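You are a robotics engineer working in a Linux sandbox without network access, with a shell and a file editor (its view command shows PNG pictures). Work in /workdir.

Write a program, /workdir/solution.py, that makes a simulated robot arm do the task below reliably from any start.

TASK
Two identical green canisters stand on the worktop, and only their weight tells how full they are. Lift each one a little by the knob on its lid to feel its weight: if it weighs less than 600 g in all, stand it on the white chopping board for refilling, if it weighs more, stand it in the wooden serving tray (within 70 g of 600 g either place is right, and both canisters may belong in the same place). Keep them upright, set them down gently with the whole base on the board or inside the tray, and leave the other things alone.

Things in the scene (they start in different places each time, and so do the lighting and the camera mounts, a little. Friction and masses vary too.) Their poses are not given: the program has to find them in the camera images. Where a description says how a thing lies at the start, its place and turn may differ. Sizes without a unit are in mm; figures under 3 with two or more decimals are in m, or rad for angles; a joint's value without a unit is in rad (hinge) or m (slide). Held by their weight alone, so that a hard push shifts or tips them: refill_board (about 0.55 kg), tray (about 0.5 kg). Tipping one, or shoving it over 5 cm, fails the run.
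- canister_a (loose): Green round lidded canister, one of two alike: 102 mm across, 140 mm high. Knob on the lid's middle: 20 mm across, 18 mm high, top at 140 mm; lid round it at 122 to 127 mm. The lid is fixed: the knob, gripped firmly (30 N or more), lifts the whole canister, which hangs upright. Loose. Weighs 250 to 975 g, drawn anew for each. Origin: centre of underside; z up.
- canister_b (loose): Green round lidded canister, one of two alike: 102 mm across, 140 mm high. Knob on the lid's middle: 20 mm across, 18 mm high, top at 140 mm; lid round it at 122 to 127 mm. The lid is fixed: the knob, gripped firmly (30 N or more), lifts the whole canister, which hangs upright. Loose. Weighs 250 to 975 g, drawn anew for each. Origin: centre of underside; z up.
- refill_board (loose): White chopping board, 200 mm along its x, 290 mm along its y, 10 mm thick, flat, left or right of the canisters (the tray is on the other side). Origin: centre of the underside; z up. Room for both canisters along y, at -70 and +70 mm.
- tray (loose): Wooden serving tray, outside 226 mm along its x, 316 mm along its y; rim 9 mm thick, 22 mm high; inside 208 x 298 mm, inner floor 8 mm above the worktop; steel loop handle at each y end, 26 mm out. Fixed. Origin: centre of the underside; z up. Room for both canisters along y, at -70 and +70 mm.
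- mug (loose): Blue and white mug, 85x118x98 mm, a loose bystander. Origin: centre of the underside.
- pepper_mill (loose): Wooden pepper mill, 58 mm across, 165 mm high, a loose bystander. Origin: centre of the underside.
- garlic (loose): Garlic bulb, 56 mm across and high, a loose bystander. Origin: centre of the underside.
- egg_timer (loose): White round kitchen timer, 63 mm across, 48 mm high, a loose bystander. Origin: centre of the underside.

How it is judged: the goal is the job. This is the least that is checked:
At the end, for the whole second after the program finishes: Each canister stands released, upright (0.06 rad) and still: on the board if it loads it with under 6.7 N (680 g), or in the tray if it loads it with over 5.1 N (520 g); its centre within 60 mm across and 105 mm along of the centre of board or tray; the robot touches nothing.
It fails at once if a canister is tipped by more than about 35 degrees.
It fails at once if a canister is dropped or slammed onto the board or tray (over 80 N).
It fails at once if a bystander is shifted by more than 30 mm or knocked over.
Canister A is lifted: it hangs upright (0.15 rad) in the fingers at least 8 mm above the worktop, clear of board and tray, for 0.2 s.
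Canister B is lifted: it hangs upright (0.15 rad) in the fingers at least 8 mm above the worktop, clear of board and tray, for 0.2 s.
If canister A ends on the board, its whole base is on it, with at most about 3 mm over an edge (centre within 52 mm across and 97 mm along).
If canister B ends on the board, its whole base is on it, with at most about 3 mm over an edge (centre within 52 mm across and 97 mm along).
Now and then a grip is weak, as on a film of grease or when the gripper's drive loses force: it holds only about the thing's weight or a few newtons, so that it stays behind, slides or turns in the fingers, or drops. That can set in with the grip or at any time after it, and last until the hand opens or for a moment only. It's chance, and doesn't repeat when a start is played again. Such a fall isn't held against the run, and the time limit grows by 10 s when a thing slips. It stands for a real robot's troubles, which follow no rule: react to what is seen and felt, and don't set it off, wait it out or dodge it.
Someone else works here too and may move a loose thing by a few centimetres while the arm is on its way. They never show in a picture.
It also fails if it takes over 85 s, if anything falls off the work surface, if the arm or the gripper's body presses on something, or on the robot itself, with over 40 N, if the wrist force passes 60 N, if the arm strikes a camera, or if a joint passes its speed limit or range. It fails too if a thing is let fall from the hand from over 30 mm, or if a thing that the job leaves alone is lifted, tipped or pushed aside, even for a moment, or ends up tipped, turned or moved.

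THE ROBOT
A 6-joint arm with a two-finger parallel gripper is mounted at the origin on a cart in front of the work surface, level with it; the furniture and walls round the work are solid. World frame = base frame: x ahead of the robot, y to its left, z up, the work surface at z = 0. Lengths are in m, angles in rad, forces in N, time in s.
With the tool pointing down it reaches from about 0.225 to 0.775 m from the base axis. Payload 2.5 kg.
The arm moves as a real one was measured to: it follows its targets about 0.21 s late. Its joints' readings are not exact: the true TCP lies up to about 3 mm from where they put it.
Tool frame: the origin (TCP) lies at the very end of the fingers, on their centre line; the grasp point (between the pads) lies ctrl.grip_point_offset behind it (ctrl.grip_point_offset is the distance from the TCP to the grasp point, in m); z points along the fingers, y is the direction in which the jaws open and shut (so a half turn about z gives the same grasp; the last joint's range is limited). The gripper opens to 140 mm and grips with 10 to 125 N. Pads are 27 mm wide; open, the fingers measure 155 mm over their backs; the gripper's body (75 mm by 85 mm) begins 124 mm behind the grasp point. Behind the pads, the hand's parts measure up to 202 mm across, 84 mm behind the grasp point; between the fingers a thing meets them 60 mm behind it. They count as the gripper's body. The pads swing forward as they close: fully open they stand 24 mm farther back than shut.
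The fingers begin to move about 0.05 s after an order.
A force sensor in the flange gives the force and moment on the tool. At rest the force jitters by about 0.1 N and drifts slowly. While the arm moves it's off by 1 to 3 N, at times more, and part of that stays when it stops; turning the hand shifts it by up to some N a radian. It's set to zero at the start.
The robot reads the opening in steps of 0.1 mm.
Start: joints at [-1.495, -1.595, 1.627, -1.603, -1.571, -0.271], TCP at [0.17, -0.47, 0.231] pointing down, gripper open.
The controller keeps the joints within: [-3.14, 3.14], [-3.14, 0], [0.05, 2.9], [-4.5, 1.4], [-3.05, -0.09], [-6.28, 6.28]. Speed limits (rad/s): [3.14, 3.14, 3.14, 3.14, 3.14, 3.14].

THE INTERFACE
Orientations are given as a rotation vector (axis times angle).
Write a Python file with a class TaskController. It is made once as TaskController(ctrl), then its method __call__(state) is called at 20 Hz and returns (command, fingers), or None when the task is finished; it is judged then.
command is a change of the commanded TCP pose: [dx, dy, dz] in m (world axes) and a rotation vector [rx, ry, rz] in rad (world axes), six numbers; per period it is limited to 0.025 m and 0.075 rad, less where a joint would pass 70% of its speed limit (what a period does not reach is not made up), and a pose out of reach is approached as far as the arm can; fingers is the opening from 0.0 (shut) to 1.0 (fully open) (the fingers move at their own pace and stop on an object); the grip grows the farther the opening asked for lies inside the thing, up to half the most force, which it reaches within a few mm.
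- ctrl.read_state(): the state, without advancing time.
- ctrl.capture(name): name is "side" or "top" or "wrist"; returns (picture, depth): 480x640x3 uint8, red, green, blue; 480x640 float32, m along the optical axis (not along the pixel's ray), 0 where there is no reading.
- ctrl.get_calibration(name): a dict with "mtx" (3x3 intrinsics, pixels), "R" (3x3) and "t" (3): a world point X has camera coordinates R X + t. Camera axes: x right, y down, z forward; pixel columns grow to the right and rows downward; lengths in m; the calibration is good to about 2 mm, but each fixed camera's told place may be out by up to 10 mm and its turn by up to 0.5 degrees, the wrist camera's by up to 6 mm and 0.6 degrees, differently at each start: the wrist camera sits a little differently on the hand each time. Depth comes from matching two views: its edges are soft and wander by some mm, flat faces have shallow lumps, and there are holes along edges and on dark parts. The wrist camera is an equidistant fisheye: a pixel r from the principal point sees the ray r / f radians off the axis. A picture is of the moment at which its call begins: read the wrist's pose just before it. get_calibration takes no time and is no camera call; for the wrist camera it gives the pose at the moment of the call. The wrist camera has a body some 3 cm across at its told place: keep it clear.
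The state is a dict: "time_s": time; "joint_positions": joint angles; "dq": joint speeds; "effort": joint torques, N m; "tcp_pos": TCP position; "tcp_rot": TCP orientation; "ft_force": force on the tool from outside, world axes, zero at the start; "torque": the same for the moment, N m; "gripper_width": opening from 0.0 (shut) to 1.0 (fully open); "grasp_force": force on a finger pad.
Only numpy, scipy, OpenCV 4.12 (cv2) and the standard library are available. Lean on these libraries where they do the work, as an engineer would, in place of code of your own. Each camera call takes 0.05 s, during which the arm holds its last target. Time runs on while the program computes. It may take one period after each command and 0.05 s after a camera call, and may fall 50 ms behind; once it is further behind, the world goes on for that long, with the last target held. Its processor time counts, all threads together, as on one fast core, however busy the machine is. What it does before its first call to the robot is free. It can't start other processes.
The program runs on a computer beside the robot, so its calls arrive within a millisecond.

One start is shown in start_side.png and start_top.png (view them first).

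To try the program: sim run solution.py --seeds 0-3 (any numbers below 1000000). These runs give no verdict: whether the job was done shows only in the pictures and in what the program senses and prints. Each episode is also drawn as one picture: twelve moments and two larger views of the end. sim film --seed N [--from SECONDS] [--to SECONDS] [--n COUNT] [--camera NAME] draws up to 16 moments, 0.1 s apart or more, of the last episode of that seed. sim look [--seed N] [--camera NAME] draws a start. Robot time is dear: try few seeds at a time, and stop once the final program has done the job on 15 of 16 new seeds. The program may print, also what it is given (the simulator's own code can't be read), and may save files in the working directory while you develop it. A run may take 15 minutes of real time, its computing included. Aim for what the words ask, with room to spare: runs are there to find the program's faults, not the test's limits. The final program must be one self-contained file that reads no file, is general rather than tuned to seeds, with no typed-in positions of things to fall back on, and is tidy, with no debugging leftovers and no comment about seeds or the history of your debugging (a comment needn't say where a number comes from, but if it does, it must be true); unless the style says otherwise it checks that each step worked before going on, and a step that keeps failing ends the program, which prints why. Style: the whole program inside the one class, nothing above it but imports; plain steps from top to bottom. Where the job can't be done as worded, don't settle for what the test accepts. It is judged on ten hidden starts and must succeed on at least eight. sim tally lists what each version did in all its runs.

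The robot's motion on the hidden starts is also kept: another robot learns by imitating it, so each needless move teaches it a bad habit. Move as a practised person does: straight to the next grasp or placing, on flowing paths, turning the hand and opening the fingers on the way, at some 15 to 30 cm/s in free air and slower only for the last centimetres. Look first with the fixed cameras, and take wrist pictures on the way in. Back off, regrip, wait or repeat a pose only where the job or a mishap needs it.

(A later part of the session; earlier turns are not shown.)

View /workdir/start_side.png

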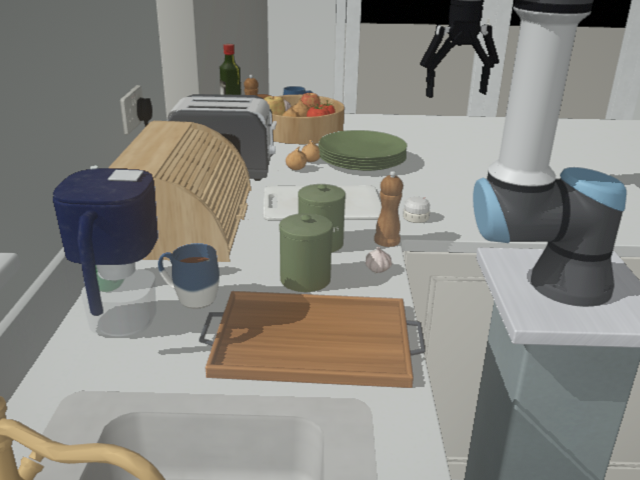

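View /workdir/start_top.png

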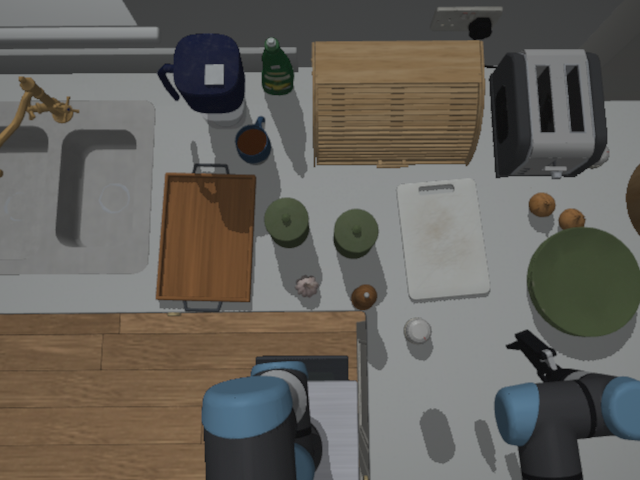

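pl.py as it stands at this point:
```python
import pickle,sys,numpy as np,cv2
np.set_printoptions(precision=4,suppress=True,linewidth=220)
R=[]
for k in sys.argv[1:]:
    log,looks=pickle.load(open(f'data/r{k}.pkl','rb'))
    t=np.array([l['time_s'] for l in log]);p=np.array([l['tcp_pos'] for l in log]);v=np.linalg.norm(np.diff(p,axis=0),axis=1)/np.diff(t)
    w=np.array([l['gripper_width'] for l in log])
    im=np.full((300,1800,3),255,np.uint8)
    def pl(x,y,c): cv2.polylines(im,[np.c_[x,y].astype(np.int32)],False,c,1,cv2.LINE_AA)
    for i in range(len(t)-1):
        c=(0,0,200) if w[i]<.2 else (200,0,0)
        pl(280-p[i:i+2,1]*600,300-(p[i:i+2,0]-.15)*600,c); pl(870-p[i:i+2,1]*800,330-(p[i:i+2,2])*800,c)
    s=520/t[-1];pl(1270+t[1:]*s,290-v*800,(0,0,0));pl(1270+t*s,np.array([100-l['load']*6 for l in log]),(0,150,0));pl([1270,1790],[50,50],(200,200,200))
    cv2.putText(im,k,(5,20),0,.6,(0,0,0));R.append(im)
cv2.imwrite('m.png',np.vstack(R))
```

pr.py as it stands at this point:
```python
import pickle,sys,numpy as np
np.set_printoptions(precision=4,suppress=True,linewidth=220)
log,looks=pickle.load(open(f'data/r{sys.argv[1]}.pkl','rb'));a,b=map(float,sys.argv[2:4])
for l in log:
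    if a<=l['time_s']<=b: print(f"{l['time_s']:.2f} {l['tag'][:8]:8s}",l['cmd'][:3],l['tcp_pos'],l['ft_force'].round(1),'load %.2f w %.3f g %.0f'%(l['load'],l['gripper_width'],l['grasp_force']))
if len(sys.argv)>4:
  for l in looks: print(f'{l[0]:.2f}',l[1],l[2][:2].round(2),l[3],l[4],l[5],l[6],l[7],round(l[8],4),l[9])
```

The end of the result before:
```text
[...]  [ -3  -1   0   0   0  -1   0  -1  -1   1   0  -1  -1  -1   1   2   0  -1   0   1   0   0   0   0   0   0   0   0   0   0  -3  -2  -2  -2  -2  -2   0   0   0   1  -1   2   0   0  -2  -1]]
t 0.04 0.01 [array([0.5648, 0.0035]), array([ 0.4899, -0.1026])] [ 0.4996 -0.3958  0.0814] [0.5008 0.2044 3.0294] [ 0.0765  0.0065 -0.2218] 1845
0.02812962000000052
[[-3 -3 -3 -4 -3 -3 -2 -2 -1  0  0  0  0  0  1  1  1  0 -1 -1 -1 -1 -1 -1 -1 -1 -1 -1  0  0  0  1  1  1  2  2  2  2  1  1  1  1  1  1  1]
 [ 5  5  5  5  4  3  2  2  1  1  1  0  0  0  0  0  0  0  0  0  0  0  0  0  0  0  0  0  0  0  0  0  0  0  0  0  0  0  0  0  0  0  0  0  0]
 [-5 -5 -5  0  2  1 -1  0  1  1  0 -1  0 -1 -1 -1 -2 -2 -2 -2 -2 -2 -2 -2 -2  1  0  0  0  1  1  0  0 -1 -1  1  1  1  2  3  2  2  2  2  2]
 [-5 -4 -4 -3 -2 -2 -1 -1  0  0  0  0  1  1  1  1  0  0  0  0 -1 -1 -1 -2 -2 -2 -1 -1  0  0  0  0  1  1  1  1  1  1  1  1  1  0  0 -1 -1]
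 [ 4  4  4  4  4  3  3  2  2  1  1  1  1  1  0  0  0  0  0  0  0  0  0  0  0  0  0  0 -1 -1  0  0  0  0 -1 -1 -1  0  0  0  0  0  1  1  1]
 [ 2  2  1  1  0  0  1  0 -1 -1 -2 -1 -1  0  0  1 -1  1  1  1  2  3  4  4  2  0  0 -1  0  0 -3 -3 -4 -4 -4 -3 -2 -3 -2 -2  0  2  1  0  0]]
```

```bash
cd /workdir; rm data/i*.pkl data/r*.pkl; cat solution.py tail.py > dev.py; sim run dev.py --seeds 7-14 | grep -v drawn | cut -c1-330; python3 pl.py $(ls data/r*.pkl | sed 's/[^0-9]//g')
```

View /workdir/m.png

```text
seed 7: ran (16.8 s)
  peaks (forces smoothed over 0.04 s; joint_speed as a share of its limit): {'wrist_N': 10.24, 'joint_speed': 0.22}
  printed:
    The canister weighs 823 g: it goes to the tray.
    The canister weighs 694 g: it goes to the tray.
    Done: both canisters stand in their places.
    log 96174
    tray along 64 across -0
    tray along -64 across -1
seed 8: ran (16.6 s, 0.05 s of it while the program computed)
  peaks (forces smoothed over 0.04 s; joint_speed as a share of its limit): {'wrist_N': 11.77, 'joint_speed': 0.2}; upsets: ['canister_a was moved 16 mm at 2.4 s']
  printed:
    The canister weighs 782 g: it goes to the tray.
    The canister weighs 830 g: it goes to the tray.
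    Done: both canisters stand in their places.
    log 77661
    tray along 64 across -0
    tray along -64 across -5
seed 9: ran (18.85 s, 0.05 s of it while the program computed)
  peaks (forces smoothed over 0.04 s; joint_speed as a share of its limit): {'wrist_N': 19.98, 'joint_speed': 0.2}; upsets: ['canister_a was moved 22 mm at 2.4 s']
  printed:
    The canister weighs 766 g: it goes to the tray.
    Mishap: the knob slipped out of the fingers.
    The canister weighs 465 g: it goes to the board.
    Done: both canisters stand in their places.
    log 66245
    tray along 67 across -0
    board along 66 across -3
seed 10: ran (17.91 s, 0.06 s of it while the program computed)
  peaks (forces smoothed over 0.04 s; joint_speed as a share of its limit): {'wrist_N': 17.08, 'joint_speed': 0.2}
  printed:
    Mishap: the knob slipped out of the fingers.
    The canister weighs 632 g: it goes to the tray.
    The canister weighs 355 g: it goes to the board.
    Done: both canisters stand in their places.
    log 83644
    board along 64 across -0
    tray along 65 across -3
seed 11: ran (18.16 s, 0.06 s of it while the program computed)
  peaks (forces smoothed over 0.04 s; joint_speed as a share of its limit): {'wrist_N': 10.61, 'joint_speed': 0.19}
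  printed:
    The canister weighs 272 g: it goes to the board.
    Mishap: the knob slipped out of the fingers.
    The canister weighs 569 g: it goes to the board.
    Done: both canisters stand in their places.
    log 82553
    board along 64 across -0
    board along -66 across -0
seed 12: ran (15.95 s, 0.05 s of it while the program computed)
  peaks (forces smoothed over 0.04 s; joint_speed as a share of its limit): {'wrist_N': 9.77, 'joint_speed': 0.2}
  printed:
    The canister weighs 432 g: it goes to the board.
    The canister weighs 919 g: it goes to the tray.
    Done: both canisters stand in their places.
    log 93708
    board along -66 across 1
    tray along -64 across 0
seed 13: ran (17.0 s)
  peaks (forces smoothed over 0.04 s; joint_speed as a share of its limit): {'wrist_N': 9.96, 'joint_speed': 0.2}; upsets: ['canister_a was moved 32 mm at 2.4 s']
  printed:
    The canister weighs 836 g: it goes to the tray.
    The canister weighs 334 g: it goes to the board.
    Done: both canisters stand in their places.
    log 58655
    board along -65 across -4
    tray along -65 across -2
seed 14: ran (16.36 s, 0.06 s of it while the program computed)
  peaks (forces smoothed over 0.04 s; joint_speed as a share of its limit): {'wrist_N': 11.81, 'joint_speed': 0.2}
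  printed:
    The canister weighs 951 g: it goes to the tray.
    The canister weighs 718 g: it goes to the tray.
    Done: both canisters stand in their places.
    log 60020
    tray along 65 across -0
    tray along -65 across -0
8 run
```

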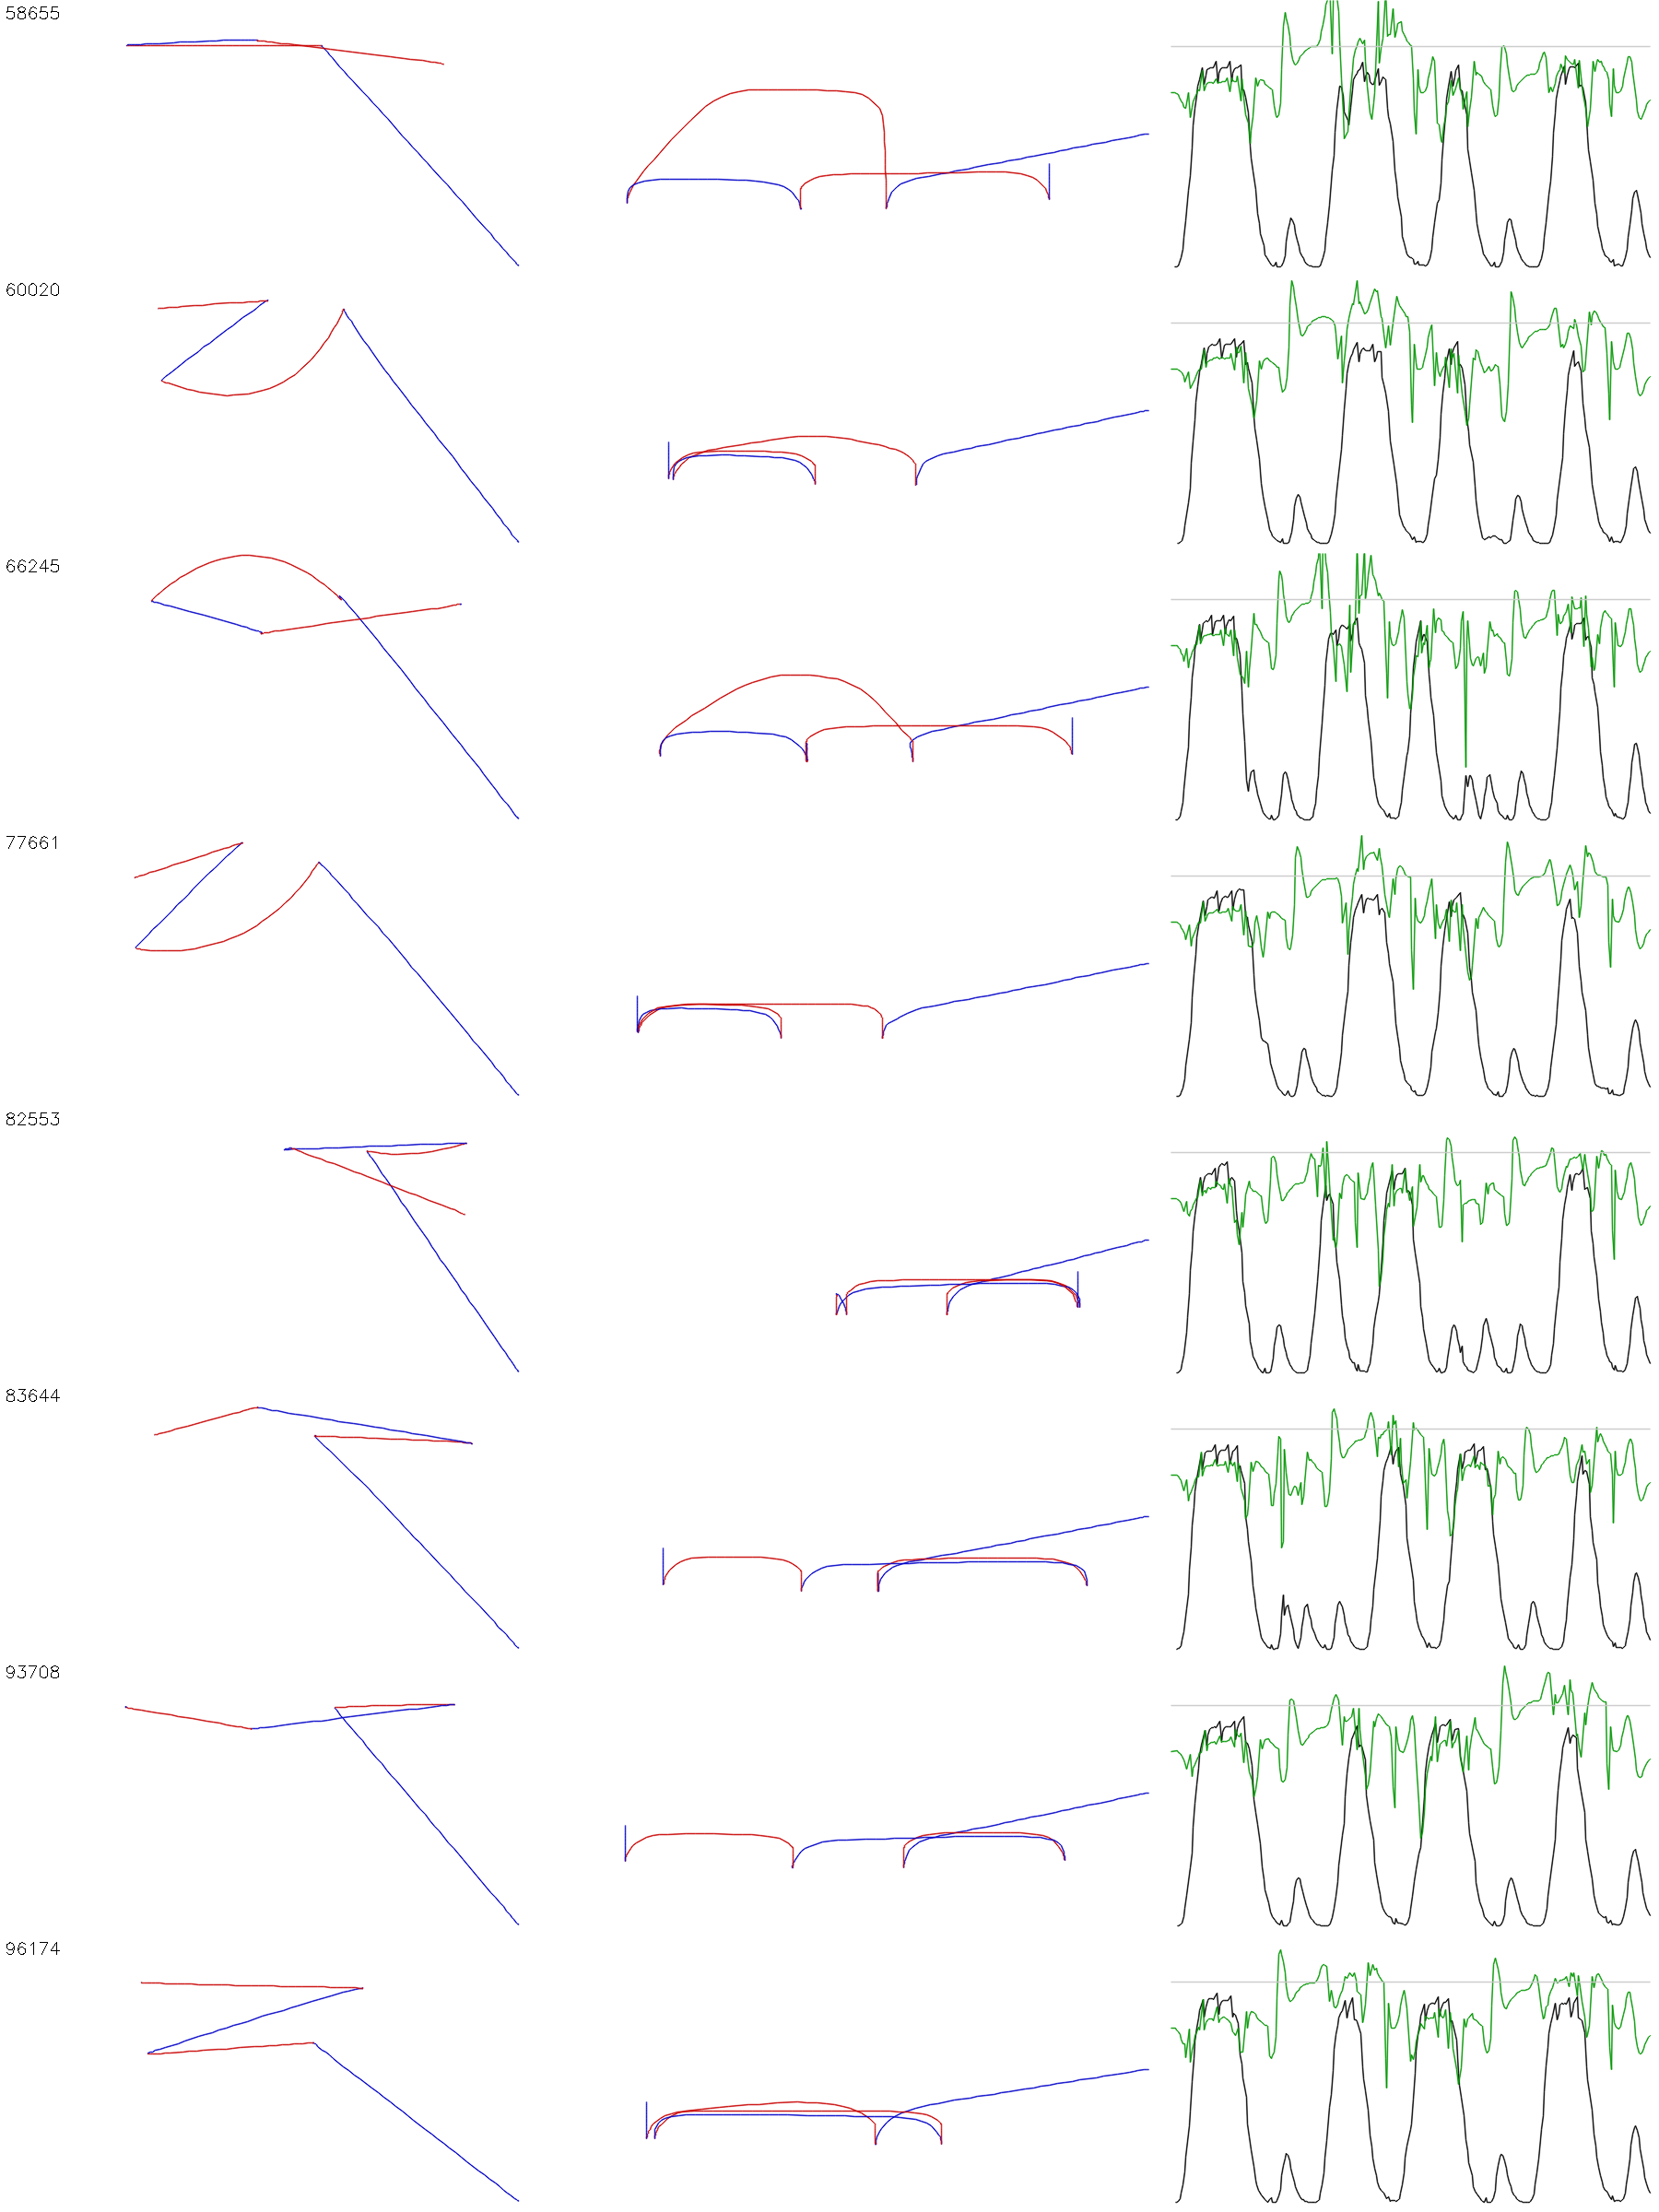

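```bash
cd /workdir; python3 pr.py 83644 3.0 4.7; echo; python3 pr.py 66245 10.7 12.2;echo; python3 pr.py 82553 9.6 11.8; python3 - <<'E'
import pickle,glob,numpy as np
for f in sorted(glob.glob('data/r*.pkl')):
    log,looks=pickle.load(open(f,'rb'))
    o=[]
    for i in range(1,len(log)):
        if log[i]['tag']=='lift_and_weigh' and log[i-1]['tag']=='grip' or (log[i]['tag']=='travel' and log[i-1]['tag']=='grip'):
            L=[l for l in looks if l[0]<log[i]['time_s']][-1]
            o.append((round(log[i]['time_s'],2),(L[9]*1000).round(1).tolist(),round(log[i+2]['gripper_width'],3),round(log[i+1]['load'],1)))
    print(f,o)
E
sim tally
```

```text
3.06 reach    [ 0.5532 -0.1036  0.1289] [ 0.5522 -0.1035  0.1325] [ 0.9 -3.5  0.3] load 2.33 w 0.360 g 0
3.11 reach    [ 0.5533 -0.1036  0.1289] [ 0.5524 -0.1036  0.1314] [ 0.8 -3.7  0.1] load 1.70 w 0.360 g 0
3.16 reach    [ 0.5535 -0.1035  0.129 ] [ 0.5527 -0.1036  0.1306] [ 0.9 -3.7  0.3] load 1.37 w 0.360 g 0
3.21 grip     [ 0.5535 -0.1035  0.129 ] [ 0.5528 -0.1036  0.13  ] [ 1.2 -3.5  0.4] load 1.19 w 0.360 g 0
3.31 grip     [ 0.5535 -0.1035  0.129 ] [ 0.5531 -0.1035  0.1294] [ 1.2 -3.4  0.5] load 0.39 w 0.360 g 0
3.36 grip     [ 0.5535 -0.1035  0.129 ] [ 0.5532 -0.1036  0.1292] [ 0.9 -3.2  0.4] load 0.25 w 0.289 g 0
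3.41 grip     [ 0.5535 -0.1035  0.129 ] [ 0.5533 -0.1035  0.1291] [ 1. -3.  1.] load 0.11 w 0.201 g 0
3.46 grip     [ 0.5535 -0.1035  0.129 ] [ 0.5534 -0.1034  0.1291] [-0.2  0.5 10.9] load -2.91 w 0.115 g 26
3.51 lift_and [ 0.5535 -0.1035  0.1291] [ 0.5535 -0.1034  0.1294] [-1.5 -0.9  6.3] load -5.62 w 0.093 g 61
3.56 lift_and [ 0.5535 -0.1035  0.1297] [ 0.5535 -0.1034  0.1294] [-1.4 -0.7  6.4] load -5.60 w 0.093 g 61
3.61 lift_and [ 0.5535 -0.1035  0.1311] [ 0.5535 -0.1033  0.1294] [ 0.3 -1.7  3.4] load -3.36 w 0.093 g 61
3.66 lift_and [ 0.5535 -0.1035  0.1335] [ 0.5536 -0.1033  0.1294] [ 1.1 -1.4  2.8] load -1.56 w 0.093 g 61
3.71 lift_and [ 0.5535 -0.1035  0.1369] [ 0.5535 -0.1033  0.1295] [ 2.5 -2.2 -1.8] load 4.02 w 0.093 g 60
3.76 lift_and [ 0.5535 -0.1035  0.1409] [ 0.5534 -0.1033  0.1299] [ 3.  -2.6 -1.8] load 6.84 w 0.101 g 45
3.81 lift_and [ 0.5535 -0.1035  0.1451] [ 0.5533 -0.1033  0.131 ] [ 2.  -2.8 -0.9] load 6.42 w 0.103 g 40
3.86 lift_and [ 0.5535 -0.1035  0.1489] [ 0.5537 -0.1036  0.1333] [ 1.1 -3.8 16.2] load -13.28 w 0.095 g 9
3.91 release  [ 0.5535 -0.1035  0.1516] [ 0.5544 -0.1036  0.1369] [ 1.7 -2.6  4.1] load -12.02 w 0.007 g 2
3.96 release  [ 0.5535 -0.1035  0.1533] [ 0.5537 -0.1035  0.1391] [ 1.5 -3.1 -0.9] load 4.58 w 0.000 g 0
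4.01 release  [ 0.5535 -0.1035  0.1542] [ 0.5535 -0.1035  0.142 ] [ 1.  -3.2 -0.4] load 0.34 w 0.071 g 0
4.06 release  [ 0.5535 -0.1035  0.1545] [ 0.5535 -0.1035  0.1451] [ 0.9 -3.2 -0.6] load -2.38 w 0.160 g 0
4.11 release  [ 0.5535 -0.1035  0.1545] [ 0.5536 -0.1036  0.1478] [ 1.6 -2.8 -0.8] load -3.55 w 0.249 g 0
4.16 reach    [ 0.5535 -0.1035  0.1544] [ 0.5536 -0.1036  0.15  ] [ 0.8 -3.4  0.3] load -3.67 w 0.339 g 0
4.26 reach    [ 0.5535 -0.1035  0.1538] [ 0.5535 -0.1035  0.1526] [ 1.  -3.2  0.4] load -2.50 w 0.360 g 0
4.31 reach    [ 0.5534 -0.1035  0.1524] [ 0.5535 -0.1035  0.1533] [ 1.  -2.7 -0.1] load -2.05 w 0.360 g 0
4.36 reach    [ 0.5534 -0.1035  0.1485] [ 0.5535 -0.1035  0.1537] [ 1.1 -3.1 -0.2] load -2.27 w 0.360 g 0
4.41 reach    [ 0.5533 -0.1036  0.1429] [ 0.5535 -0.1036  0.1538] [ 1.2 -3.3  0.1] load -3.76 w 0.360 g 0
4.51 reach    [ 0.5532 -0.1036  0.1391] [ 0.5535 -0.1036  0.152 ] [ 1.1 -4.1  0.1] load -1.38 w 0.360 g 0
4.56 reach    [ 0.5531 -0.1037  0.1357] [ 0.5535 -0.1036  0.1505] [ 0.9 -3.9  0.9] load -5.37 w 0.360 g 0
4.61 reach    [ 0.553  -0.1038  0.1324] [ 0.5535 -0.1036  0.1482] [ 1.4 -4.  -0.1] load -3.94 w 0.360 g 0
4.66 reach    [ 0.553  -0.1038  0.1307] [ 0.5534 -0.1037  0.1453] [ 0.7 -3.7  0.1] load -1.57 w 0.360 g 0

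10.70 lift_and [ 0.5049 -0.0062  0.1416] [ 0.5048 -0.0063  0.1306] [-1.4  4.4 -3. ] load 6.12 w 0.092 g 60
10.75 lift_and [ 0.5049 -0.0062  0.1458] [ 0.5049 -0.0063  0.1319] [-2.8  4.2  8.7] load -0.35 w 0.100 g 39
10.80 lift_and [ 0.5049 -0.0062  0.1495] [ 0.5058 -0.0063  0.1348] [-1.9  6.5 26.1] load -22.11 w 0.046 g 16
10.85 release  [ 0.5049 -0.0062  0.1522] [ 0.5057 -0.0063  0.1374] [-1.8  4.4  0.3] load 0.98 w 0.002 g 0
10.90 release  [ 0.5049 -0.0062  0.1539] [ 0.505  -0.0062  0.1396] [-1.4  4.  -1. ] load 4.45 w 0.000 g 0
10.95 release  [ 0.5049 -0.0062  0.1548] [ 0.5049 -0.0062  0.1426] [-1.4  4.3 -0.5] load -0.01 w 0.071 g 0
11.00 release  [ 0.5049 -0.0062  0.1551] [ 0.505  -0.0063  0.1457] [-1.6  4.4 -1.1] load -2.44 w 0.160 g 0
11.05 release  [ 0.5049 -0.0062  0.1552] [ 0.505  -0.0063  0.1484] [-1.8  4.4 -1. ] load -3.55 w 0.249 g 0
11.10 reach    [ 0.5049 -0.0062  0.155 ] [ 0.505  -0.0062  0.1506] [-2.   4.5 -0.1] load -3.71 w 0.339 g 0
11.20 reach    [ 0.5049 -0.0062  0.1544] [ 0.505  -0.0063  0.1532] [-1.8  4.  -0.5] load -2.38 w 0.360 g 0
11.25 reach    [ 0.5048 -0.0062  0.1531] [ 0.505  -0.0062  0.154 ] [-1.8  4.2 -0.5] load -2.00 w 0.360 g 0
11.30 reach    [ 0.5047 -0.0062  0.1492] [ 0.5049 -0.0062  0.1543] [-2.1  4.2 -0.1] load -2.27 w 0.360 g 0
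11.35 reach    [ 0.5046 -0.0062  0.1436] [ 0.505  -0.0063  0.1544] [-2.2  4.4 -0.4] load -3.78 w 0.360 g 0
11.45 reach    [ 0.5046 -0.0062  0.1397] [ 0.5049 -0.0063  0.1526] [-2.1  4.4 -0.4] load -1.35 w 0.360 g 0
11.50 reach    [ 0.5046 -0.0062  0.1364] [ 0.5048 -0.0063  0.1511] [-1.8  3.9  0.2] load -5.05 w 0.360 g 0
11.55 reach    [ 0.5046 -0.0062  0.1331] [ 0.5049 -0.0063  0.1488] [-1.7  3.9  0.1] load -3.88 w 0.360 g 0
11.60 reach    [ 0.5045 -0.0063  0.1313] [ 0.5048 -0.0063  0.1459] [-2.5  3.4  0.1] load -1.44 w 0.360 g 0
11.70 reach    [ 0.5044 -0.0064  0.1307] [ 0.5046 -0.0063  0.1398] [-2.2  4.1 -1.4] load 4.19 w 0.360 g 0
11.75 reach    [ 0.5043 -0.0064  0.1303] [ 0.5046 -0.0063  0.1374] [-2.3  4.1 -1.3] load 2.53 w 0.360 g 0
11.80 reach    [ 0.5042 -0.0065  0.1298] [ 0.5046 -0.0063  0.1354] [-2.1  5.3 -0.7] load 2.75 w 0.360 g 0
11.85 reach    [ 0.5043 -0.0064  0.1296] [ 0.5046 -0.0064  0.1339] [-2.2  4.1 -0.6] load 1.65 w 0.360 g 0
11.95 reach    [ 0.5044 -0.0064  0.1296] [ 0.5043 -0.0064  0.1316] [-1.4  3.8 -0.9] load 2.15 w 0.360 g 0
12.00 reach    [ 0.5045 -0.0063  0.1296] [ 0.5043 -0.0065  0.1309] [-1.5  3.6 -0.2] load 1.63 w 0.360 g 0
12.05 grip     [ 0.5046 -0.0062  0.1296] [ 0.5043 -0.0064  0.1305] [-1.9  3.7 -0.9] load 1.34 w 0.360 g 0
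12.15 grip     [ 0.5046 -0.0062  0.1296] [ 0.5044 -0.0064  0.1299] [-1.8  4.4 -0.6] load 0.65 w 0.360 g 0
12.20 grip     [ 0.5046 -0.0062  0.1296] [ 0.5044 -0.0064  0.1298] [-1.7  4.2 -0.3] load 0.43 w 0.289 g 0

9.61 lift_and [ 0.5714 -0.0473  0.134 ] [ 0.5715 -0.047   0.1299] [2.6 3.3 2.7] load -0.23 w 0.092 g 61
9.66 lift_and [ 0.5714 -0.0473  0.1375] [ 0.5714 -0.047   0.13  ] [ 3.5  2.3 -1.3] load 4.03 w 0.092 g 61
9.71 lift_and [ 0.5714 -0.0473  0.1415] [ 0.5711 -0.047   0.1303] [ 2.5  1.9 -5.6] load 10.42 w 0.092 g 61
9.76 lift_and [ 0.5714 -0.0473  0.1457] [ 0.571  -0.0471  0.1312] [ 2.7  2.  -5.5] load 10.99 w 0.092 g 61
9.81 lift_and [ 0.5714 -0.0473  0.1495] [ 0.5709 -0.0471  0.133 ] [ 3.4  0.9 -5.5] load 10.55 w 0.092 g 61
9.86 lift_and [ 0.5714 -0.0473  0.1523] [ 0.571  -0.0471  0.1355] [ 2.2  1.3 -4.9] load 9.34 w 0.091 g 61
9.91 lift_and [ 0.5714 -0.0473  0.1543] [ 0.571  -0.0471  0.1386] [ 2.2  0.9 -5.5] load 7.44 w 0.091 g 61
9.96 lift_and [ 0.5714 -0.0473  0.1555] [ 0.5711 -0.0471  0.1419] [ 2.7  1.5 -5.2] load 5.10 w 0.091 g 61
10.01 lift_and [ 0.5714 -0.0473  0.1563] [ 0.5711 -0.0471  0.1451] [ 3.   2.  -5.1] load 3.31 w 0.091 g 61
10.06 lift_and [ 0.5714 -0.0473  0.1568] [ 0.5712 -0.0472  0.148 ] [ 3.4  1.2 -4.5] load 2.47 w 0.091 g 61
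10.11 lift_and [ 0.5714 -0.0473  0.1572] [ 0.5712 -0.0471  0.1503] [ 3.8  1.9 -4.8] load 2.32 w 0.091 g 61
10.16 lift_and [ 0.5714 -0.0473  0.1575] [ 0.5712 -0.0471  0.1522] [ 3.4  1.1 -4. ] load 2.56 w 0.090 g 61
10.21 lift_and [ 0.5714 -0.0473  0.1576] [ 0.5711 -0.0471  0.1536] [ 4.3  0.4 -4.9] load 3.24 w 0.088 g 61
10.26 release  [ 0.5714 -0.0473  0.1576] [ 0.5716 -0.0475  0.1553] [5.2 3.7 1.8] load -7.95 w 0.012 g 0
10.31 release  [ 0.5714 -0.0473  0.1576] [ 0.5715 -0.0473  0.156 ] [3.7 1.4 0.5] load -1.20 w 0.000 g 0
10.36 release  [ 0.5714 -0.0473  0.1576] [ 0.5715 -0.0473  0.1565] [3.7 1.6 0.5] load -0.99 w 0.071 g 0
10.41 release  [ 0.5714 -0.0473  0.1576] [ 0.5715 -0.0472  0.157 ] [ 3.4  1.7 -0.4] load -0.86 w 0.160 g 0
10.46 release  [ 0.5714 -0.0473  0.1576] [ 0.5714 -0.0473  0.1572] [ 3.4  1.9 -0. ] load -0.64 w 0.249 g 0
10.51 reach    [ 0.5715 -0.0474  0.1576] [ 0.5714 -0.0472  0.1573] [3.7 1.9 0. ] load -0.41 w 0.339 g 0
10.61 reach    [ 0.5716 -0.0479  0.1573] [ 0.5714 -0.0472  0.1575] [ 3.3  1.9 -0.2] load -0.23 w 0.360 g 0
10.66 reach    [ 0.5718 -0.0491  0.1568] [ 0.5714 -0.0472  0.1575] [ 3.5  1.6 -0.4] load -0.17 w 0.360 g 0
10.71 reach    [ 0.5724 -0.052   0.1543] [ 0.5714 -0.0474  0.1575] [ 3.4  1.6 -0.4] load -0.23 w 0.360 g 0
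10.76 reach    [ 0.5731 -0.0555  0.1495] [ 0.5715 -0.0476  0.1575] [3.4 1.6 0.1] load -0.89 w 0.360 g 0
10.86 reach    [ 0.5736 -0.0577  0.1455] [ 0.5718 -0.0492  0.1564] [3.3 0.9 0. ] load -1.13 w 0.360 g 0
10.91 reach    [ 0.5739 -0.0592  0.1412] [ 0.5721 -0.0503  0.1554] [3.  1.8 0.4] load -4.83 w 0.360 g 0
10.96 reach    [ 0.5742 -0.0604  0.136 ] [ 0.5725 -0.0519  0.1536] [3.7 1.  1. ] load -4.50 w 0.360 g 0
11.01 reach    [ 0.5743 -0.0609  0.1329] [ 0.5729 -0.0537  0.151 ] [2.6 1.2 0.6] load -3.19 w 0.360 g 0
11.11 reach    [ 0.5742 -0.0609  0.1316] [ 0.5735 -0.0571  0.1443] [ 2.6  1.5 -0.6] load 2.74 w 0.360 g 0
11.16 reach    [ 0.5742 -0.0609  0.1309] [ 0.5737 -0.0582  0.1412] [2.9 2.2 0.6] load 0.76 w 0.360 g 0
11.21 reach    [ 0.5741 -0.0609  0.1301] [ 0.5739 -0.0591  0.1385] [3.5 0.6 0.2] load 2.09 w 0.360 g 0
11.26 reach    [ 0.574  -0.0609  0.1297] [ 0.574  -0.0598  0.1362] [4.  0.4 0.3] load 2.57 w 0.360 g 0
11.36 reach    [ 0.574  -0.0609  0.1296] [ 0.5741 -0.0604  0.1329] [3.4 1.6 0.8] load 2.75 w 0.360 g 0
11.41 reach    [ 0.5739 -0.0609  0.1296] [ 0.5741 -0.0606  0.1319] [3.  1.2 0.2] load 1.51 w 0.360 g 0
11.46 reach    [ 0.5738 -0.0609  0.1296] [ 0.574  -0.0607  0.1311] [3.4 1.2 0.4] load 1.29 w 0.360 g 0
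11.51 grip     [ 0.5738 -0.0609  0.1296] [ 0.574  -0.0608  0.1306] [3.9 0.8 0.5] load 1.08 w 0.360 g 0
11.61 grip     [ 0.5738 -0.0609  0.1296] [ 0.5739 -0.0608  0.13  ] [3.5 1.1 0.2] load 0.63 w 0.360 g 0
11.66 grip     [ 0.5738 -0.0609  0.1296] [ 0.5739 -0.0608  0.1298] [3.5 1.1 0.1] load 0.41 w 0.289 g 0
11.71 grip     [ 0.5738 -0.0609  0.1296] [ 0.5739 -0.0608  0.1297] [3.6 1.  0.4] load 0.29 w 0.201 g 0
11.76 grip     [ 0.5738 -0.0609  0.1296] [ 0.5739 -0.0608  0.1297] [ 2.8  5.  10.5] load -2.80 w 0.115 g 26
data/r58655.pkl [(3.45, [-0.2, 0.4, 4.2], 0.093, np.float64(-4.6)), (10.6, [0.1, -0.0, 4.2], 0.092, np.float64(-4.5))]
data/r60020.pkl [(3.51, [-0.4, -0.1, 3.9], 0.092, np.float64(-4.2)), (10.41, [0.1, -0.1, 5.9], 0.09, np.float64(-9.4))]
data/r66245.pkl [(3.7, [-0.0, -0.3, 3.8], 0.092, np.float64(-4.5)), (10.45, [0.4, -0.3, 3.7], 0.092, np.float64(-3.8)), (12.35, [-0.6, -0.1, 3.9], 0.092, np.float64(-5.5))]
data/r77661.pkl [(3.75, [-0.4, 0.3, 4.0], 0.093, np.float64(-5.1)), (10.45, [-0.3, 0.2, 4.0], 0.093, np.float64(-4.5))]
data/r82553.pkl [(3.31, [-0.3, -0.1, 4.1], 0.092, np.float64(-4.6)), (9.46, [-0.4, -0.3, 4.2], 0.092, np.float64(-5.3)), (11.81, [-0.2, 0.2, 3.9], 0.092, np.float64(-5.0))]
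data/r83644.pkl [(3.51, [-0.4, 0.1, 4.0], 0.093, np.float64(-5.6)), (5.36, [-0.2, -0.3, 4.3], 0.093, np.float64(-5.7)), (12.06, [-0.6, -0.6, 4.0], 0.093, np.float64(-4.6))]
data/r93708.pkl [(3.4, [-0.4, 0.1, 4.4], 0.092, np.float64(-5.5)), (9.9, [0.1, 0.5, 4.2], 0.092, np.float64(-5.7))]
data/r96174.pkl [(3.25, [-0.2, 0.6, 3.6], 0.092, np.float64(-5.1)), (10.2, [-0.2, -0.3, 4.0], 0.093, np.float64(-4.5))]
version 1, probe.py: 8 runs, on seeds 0-7; peak wrist force 0 N, highest fall 0 mm, largest shift of a thing to be left alone 1 mm
version 2, probe2.py: 3 runs, on seeds 0-2; peak wrist force 1 N, highest fall 0 mm, largest shift of a thing to be left alone 0 mm
version 3, dev.py: 3 runs, on seeds 0-2; peak wrist force 12 N, highest fall 0 mm, largest shift of a thing to be left alone 0 mm
version 4, dev.py: 4 runs, on seeds 3-6; peak wrist force 14 N, highest fall 0 mm, largest shift of a thing to be left alone 0 mm
version 5, dev.py: 8 runs, on seeds 7-14; peak wrist force 20 N, highest fall 12 mm, largest shift of a thing to be left alone 1 mm
The program as it stands hasn't run.
```

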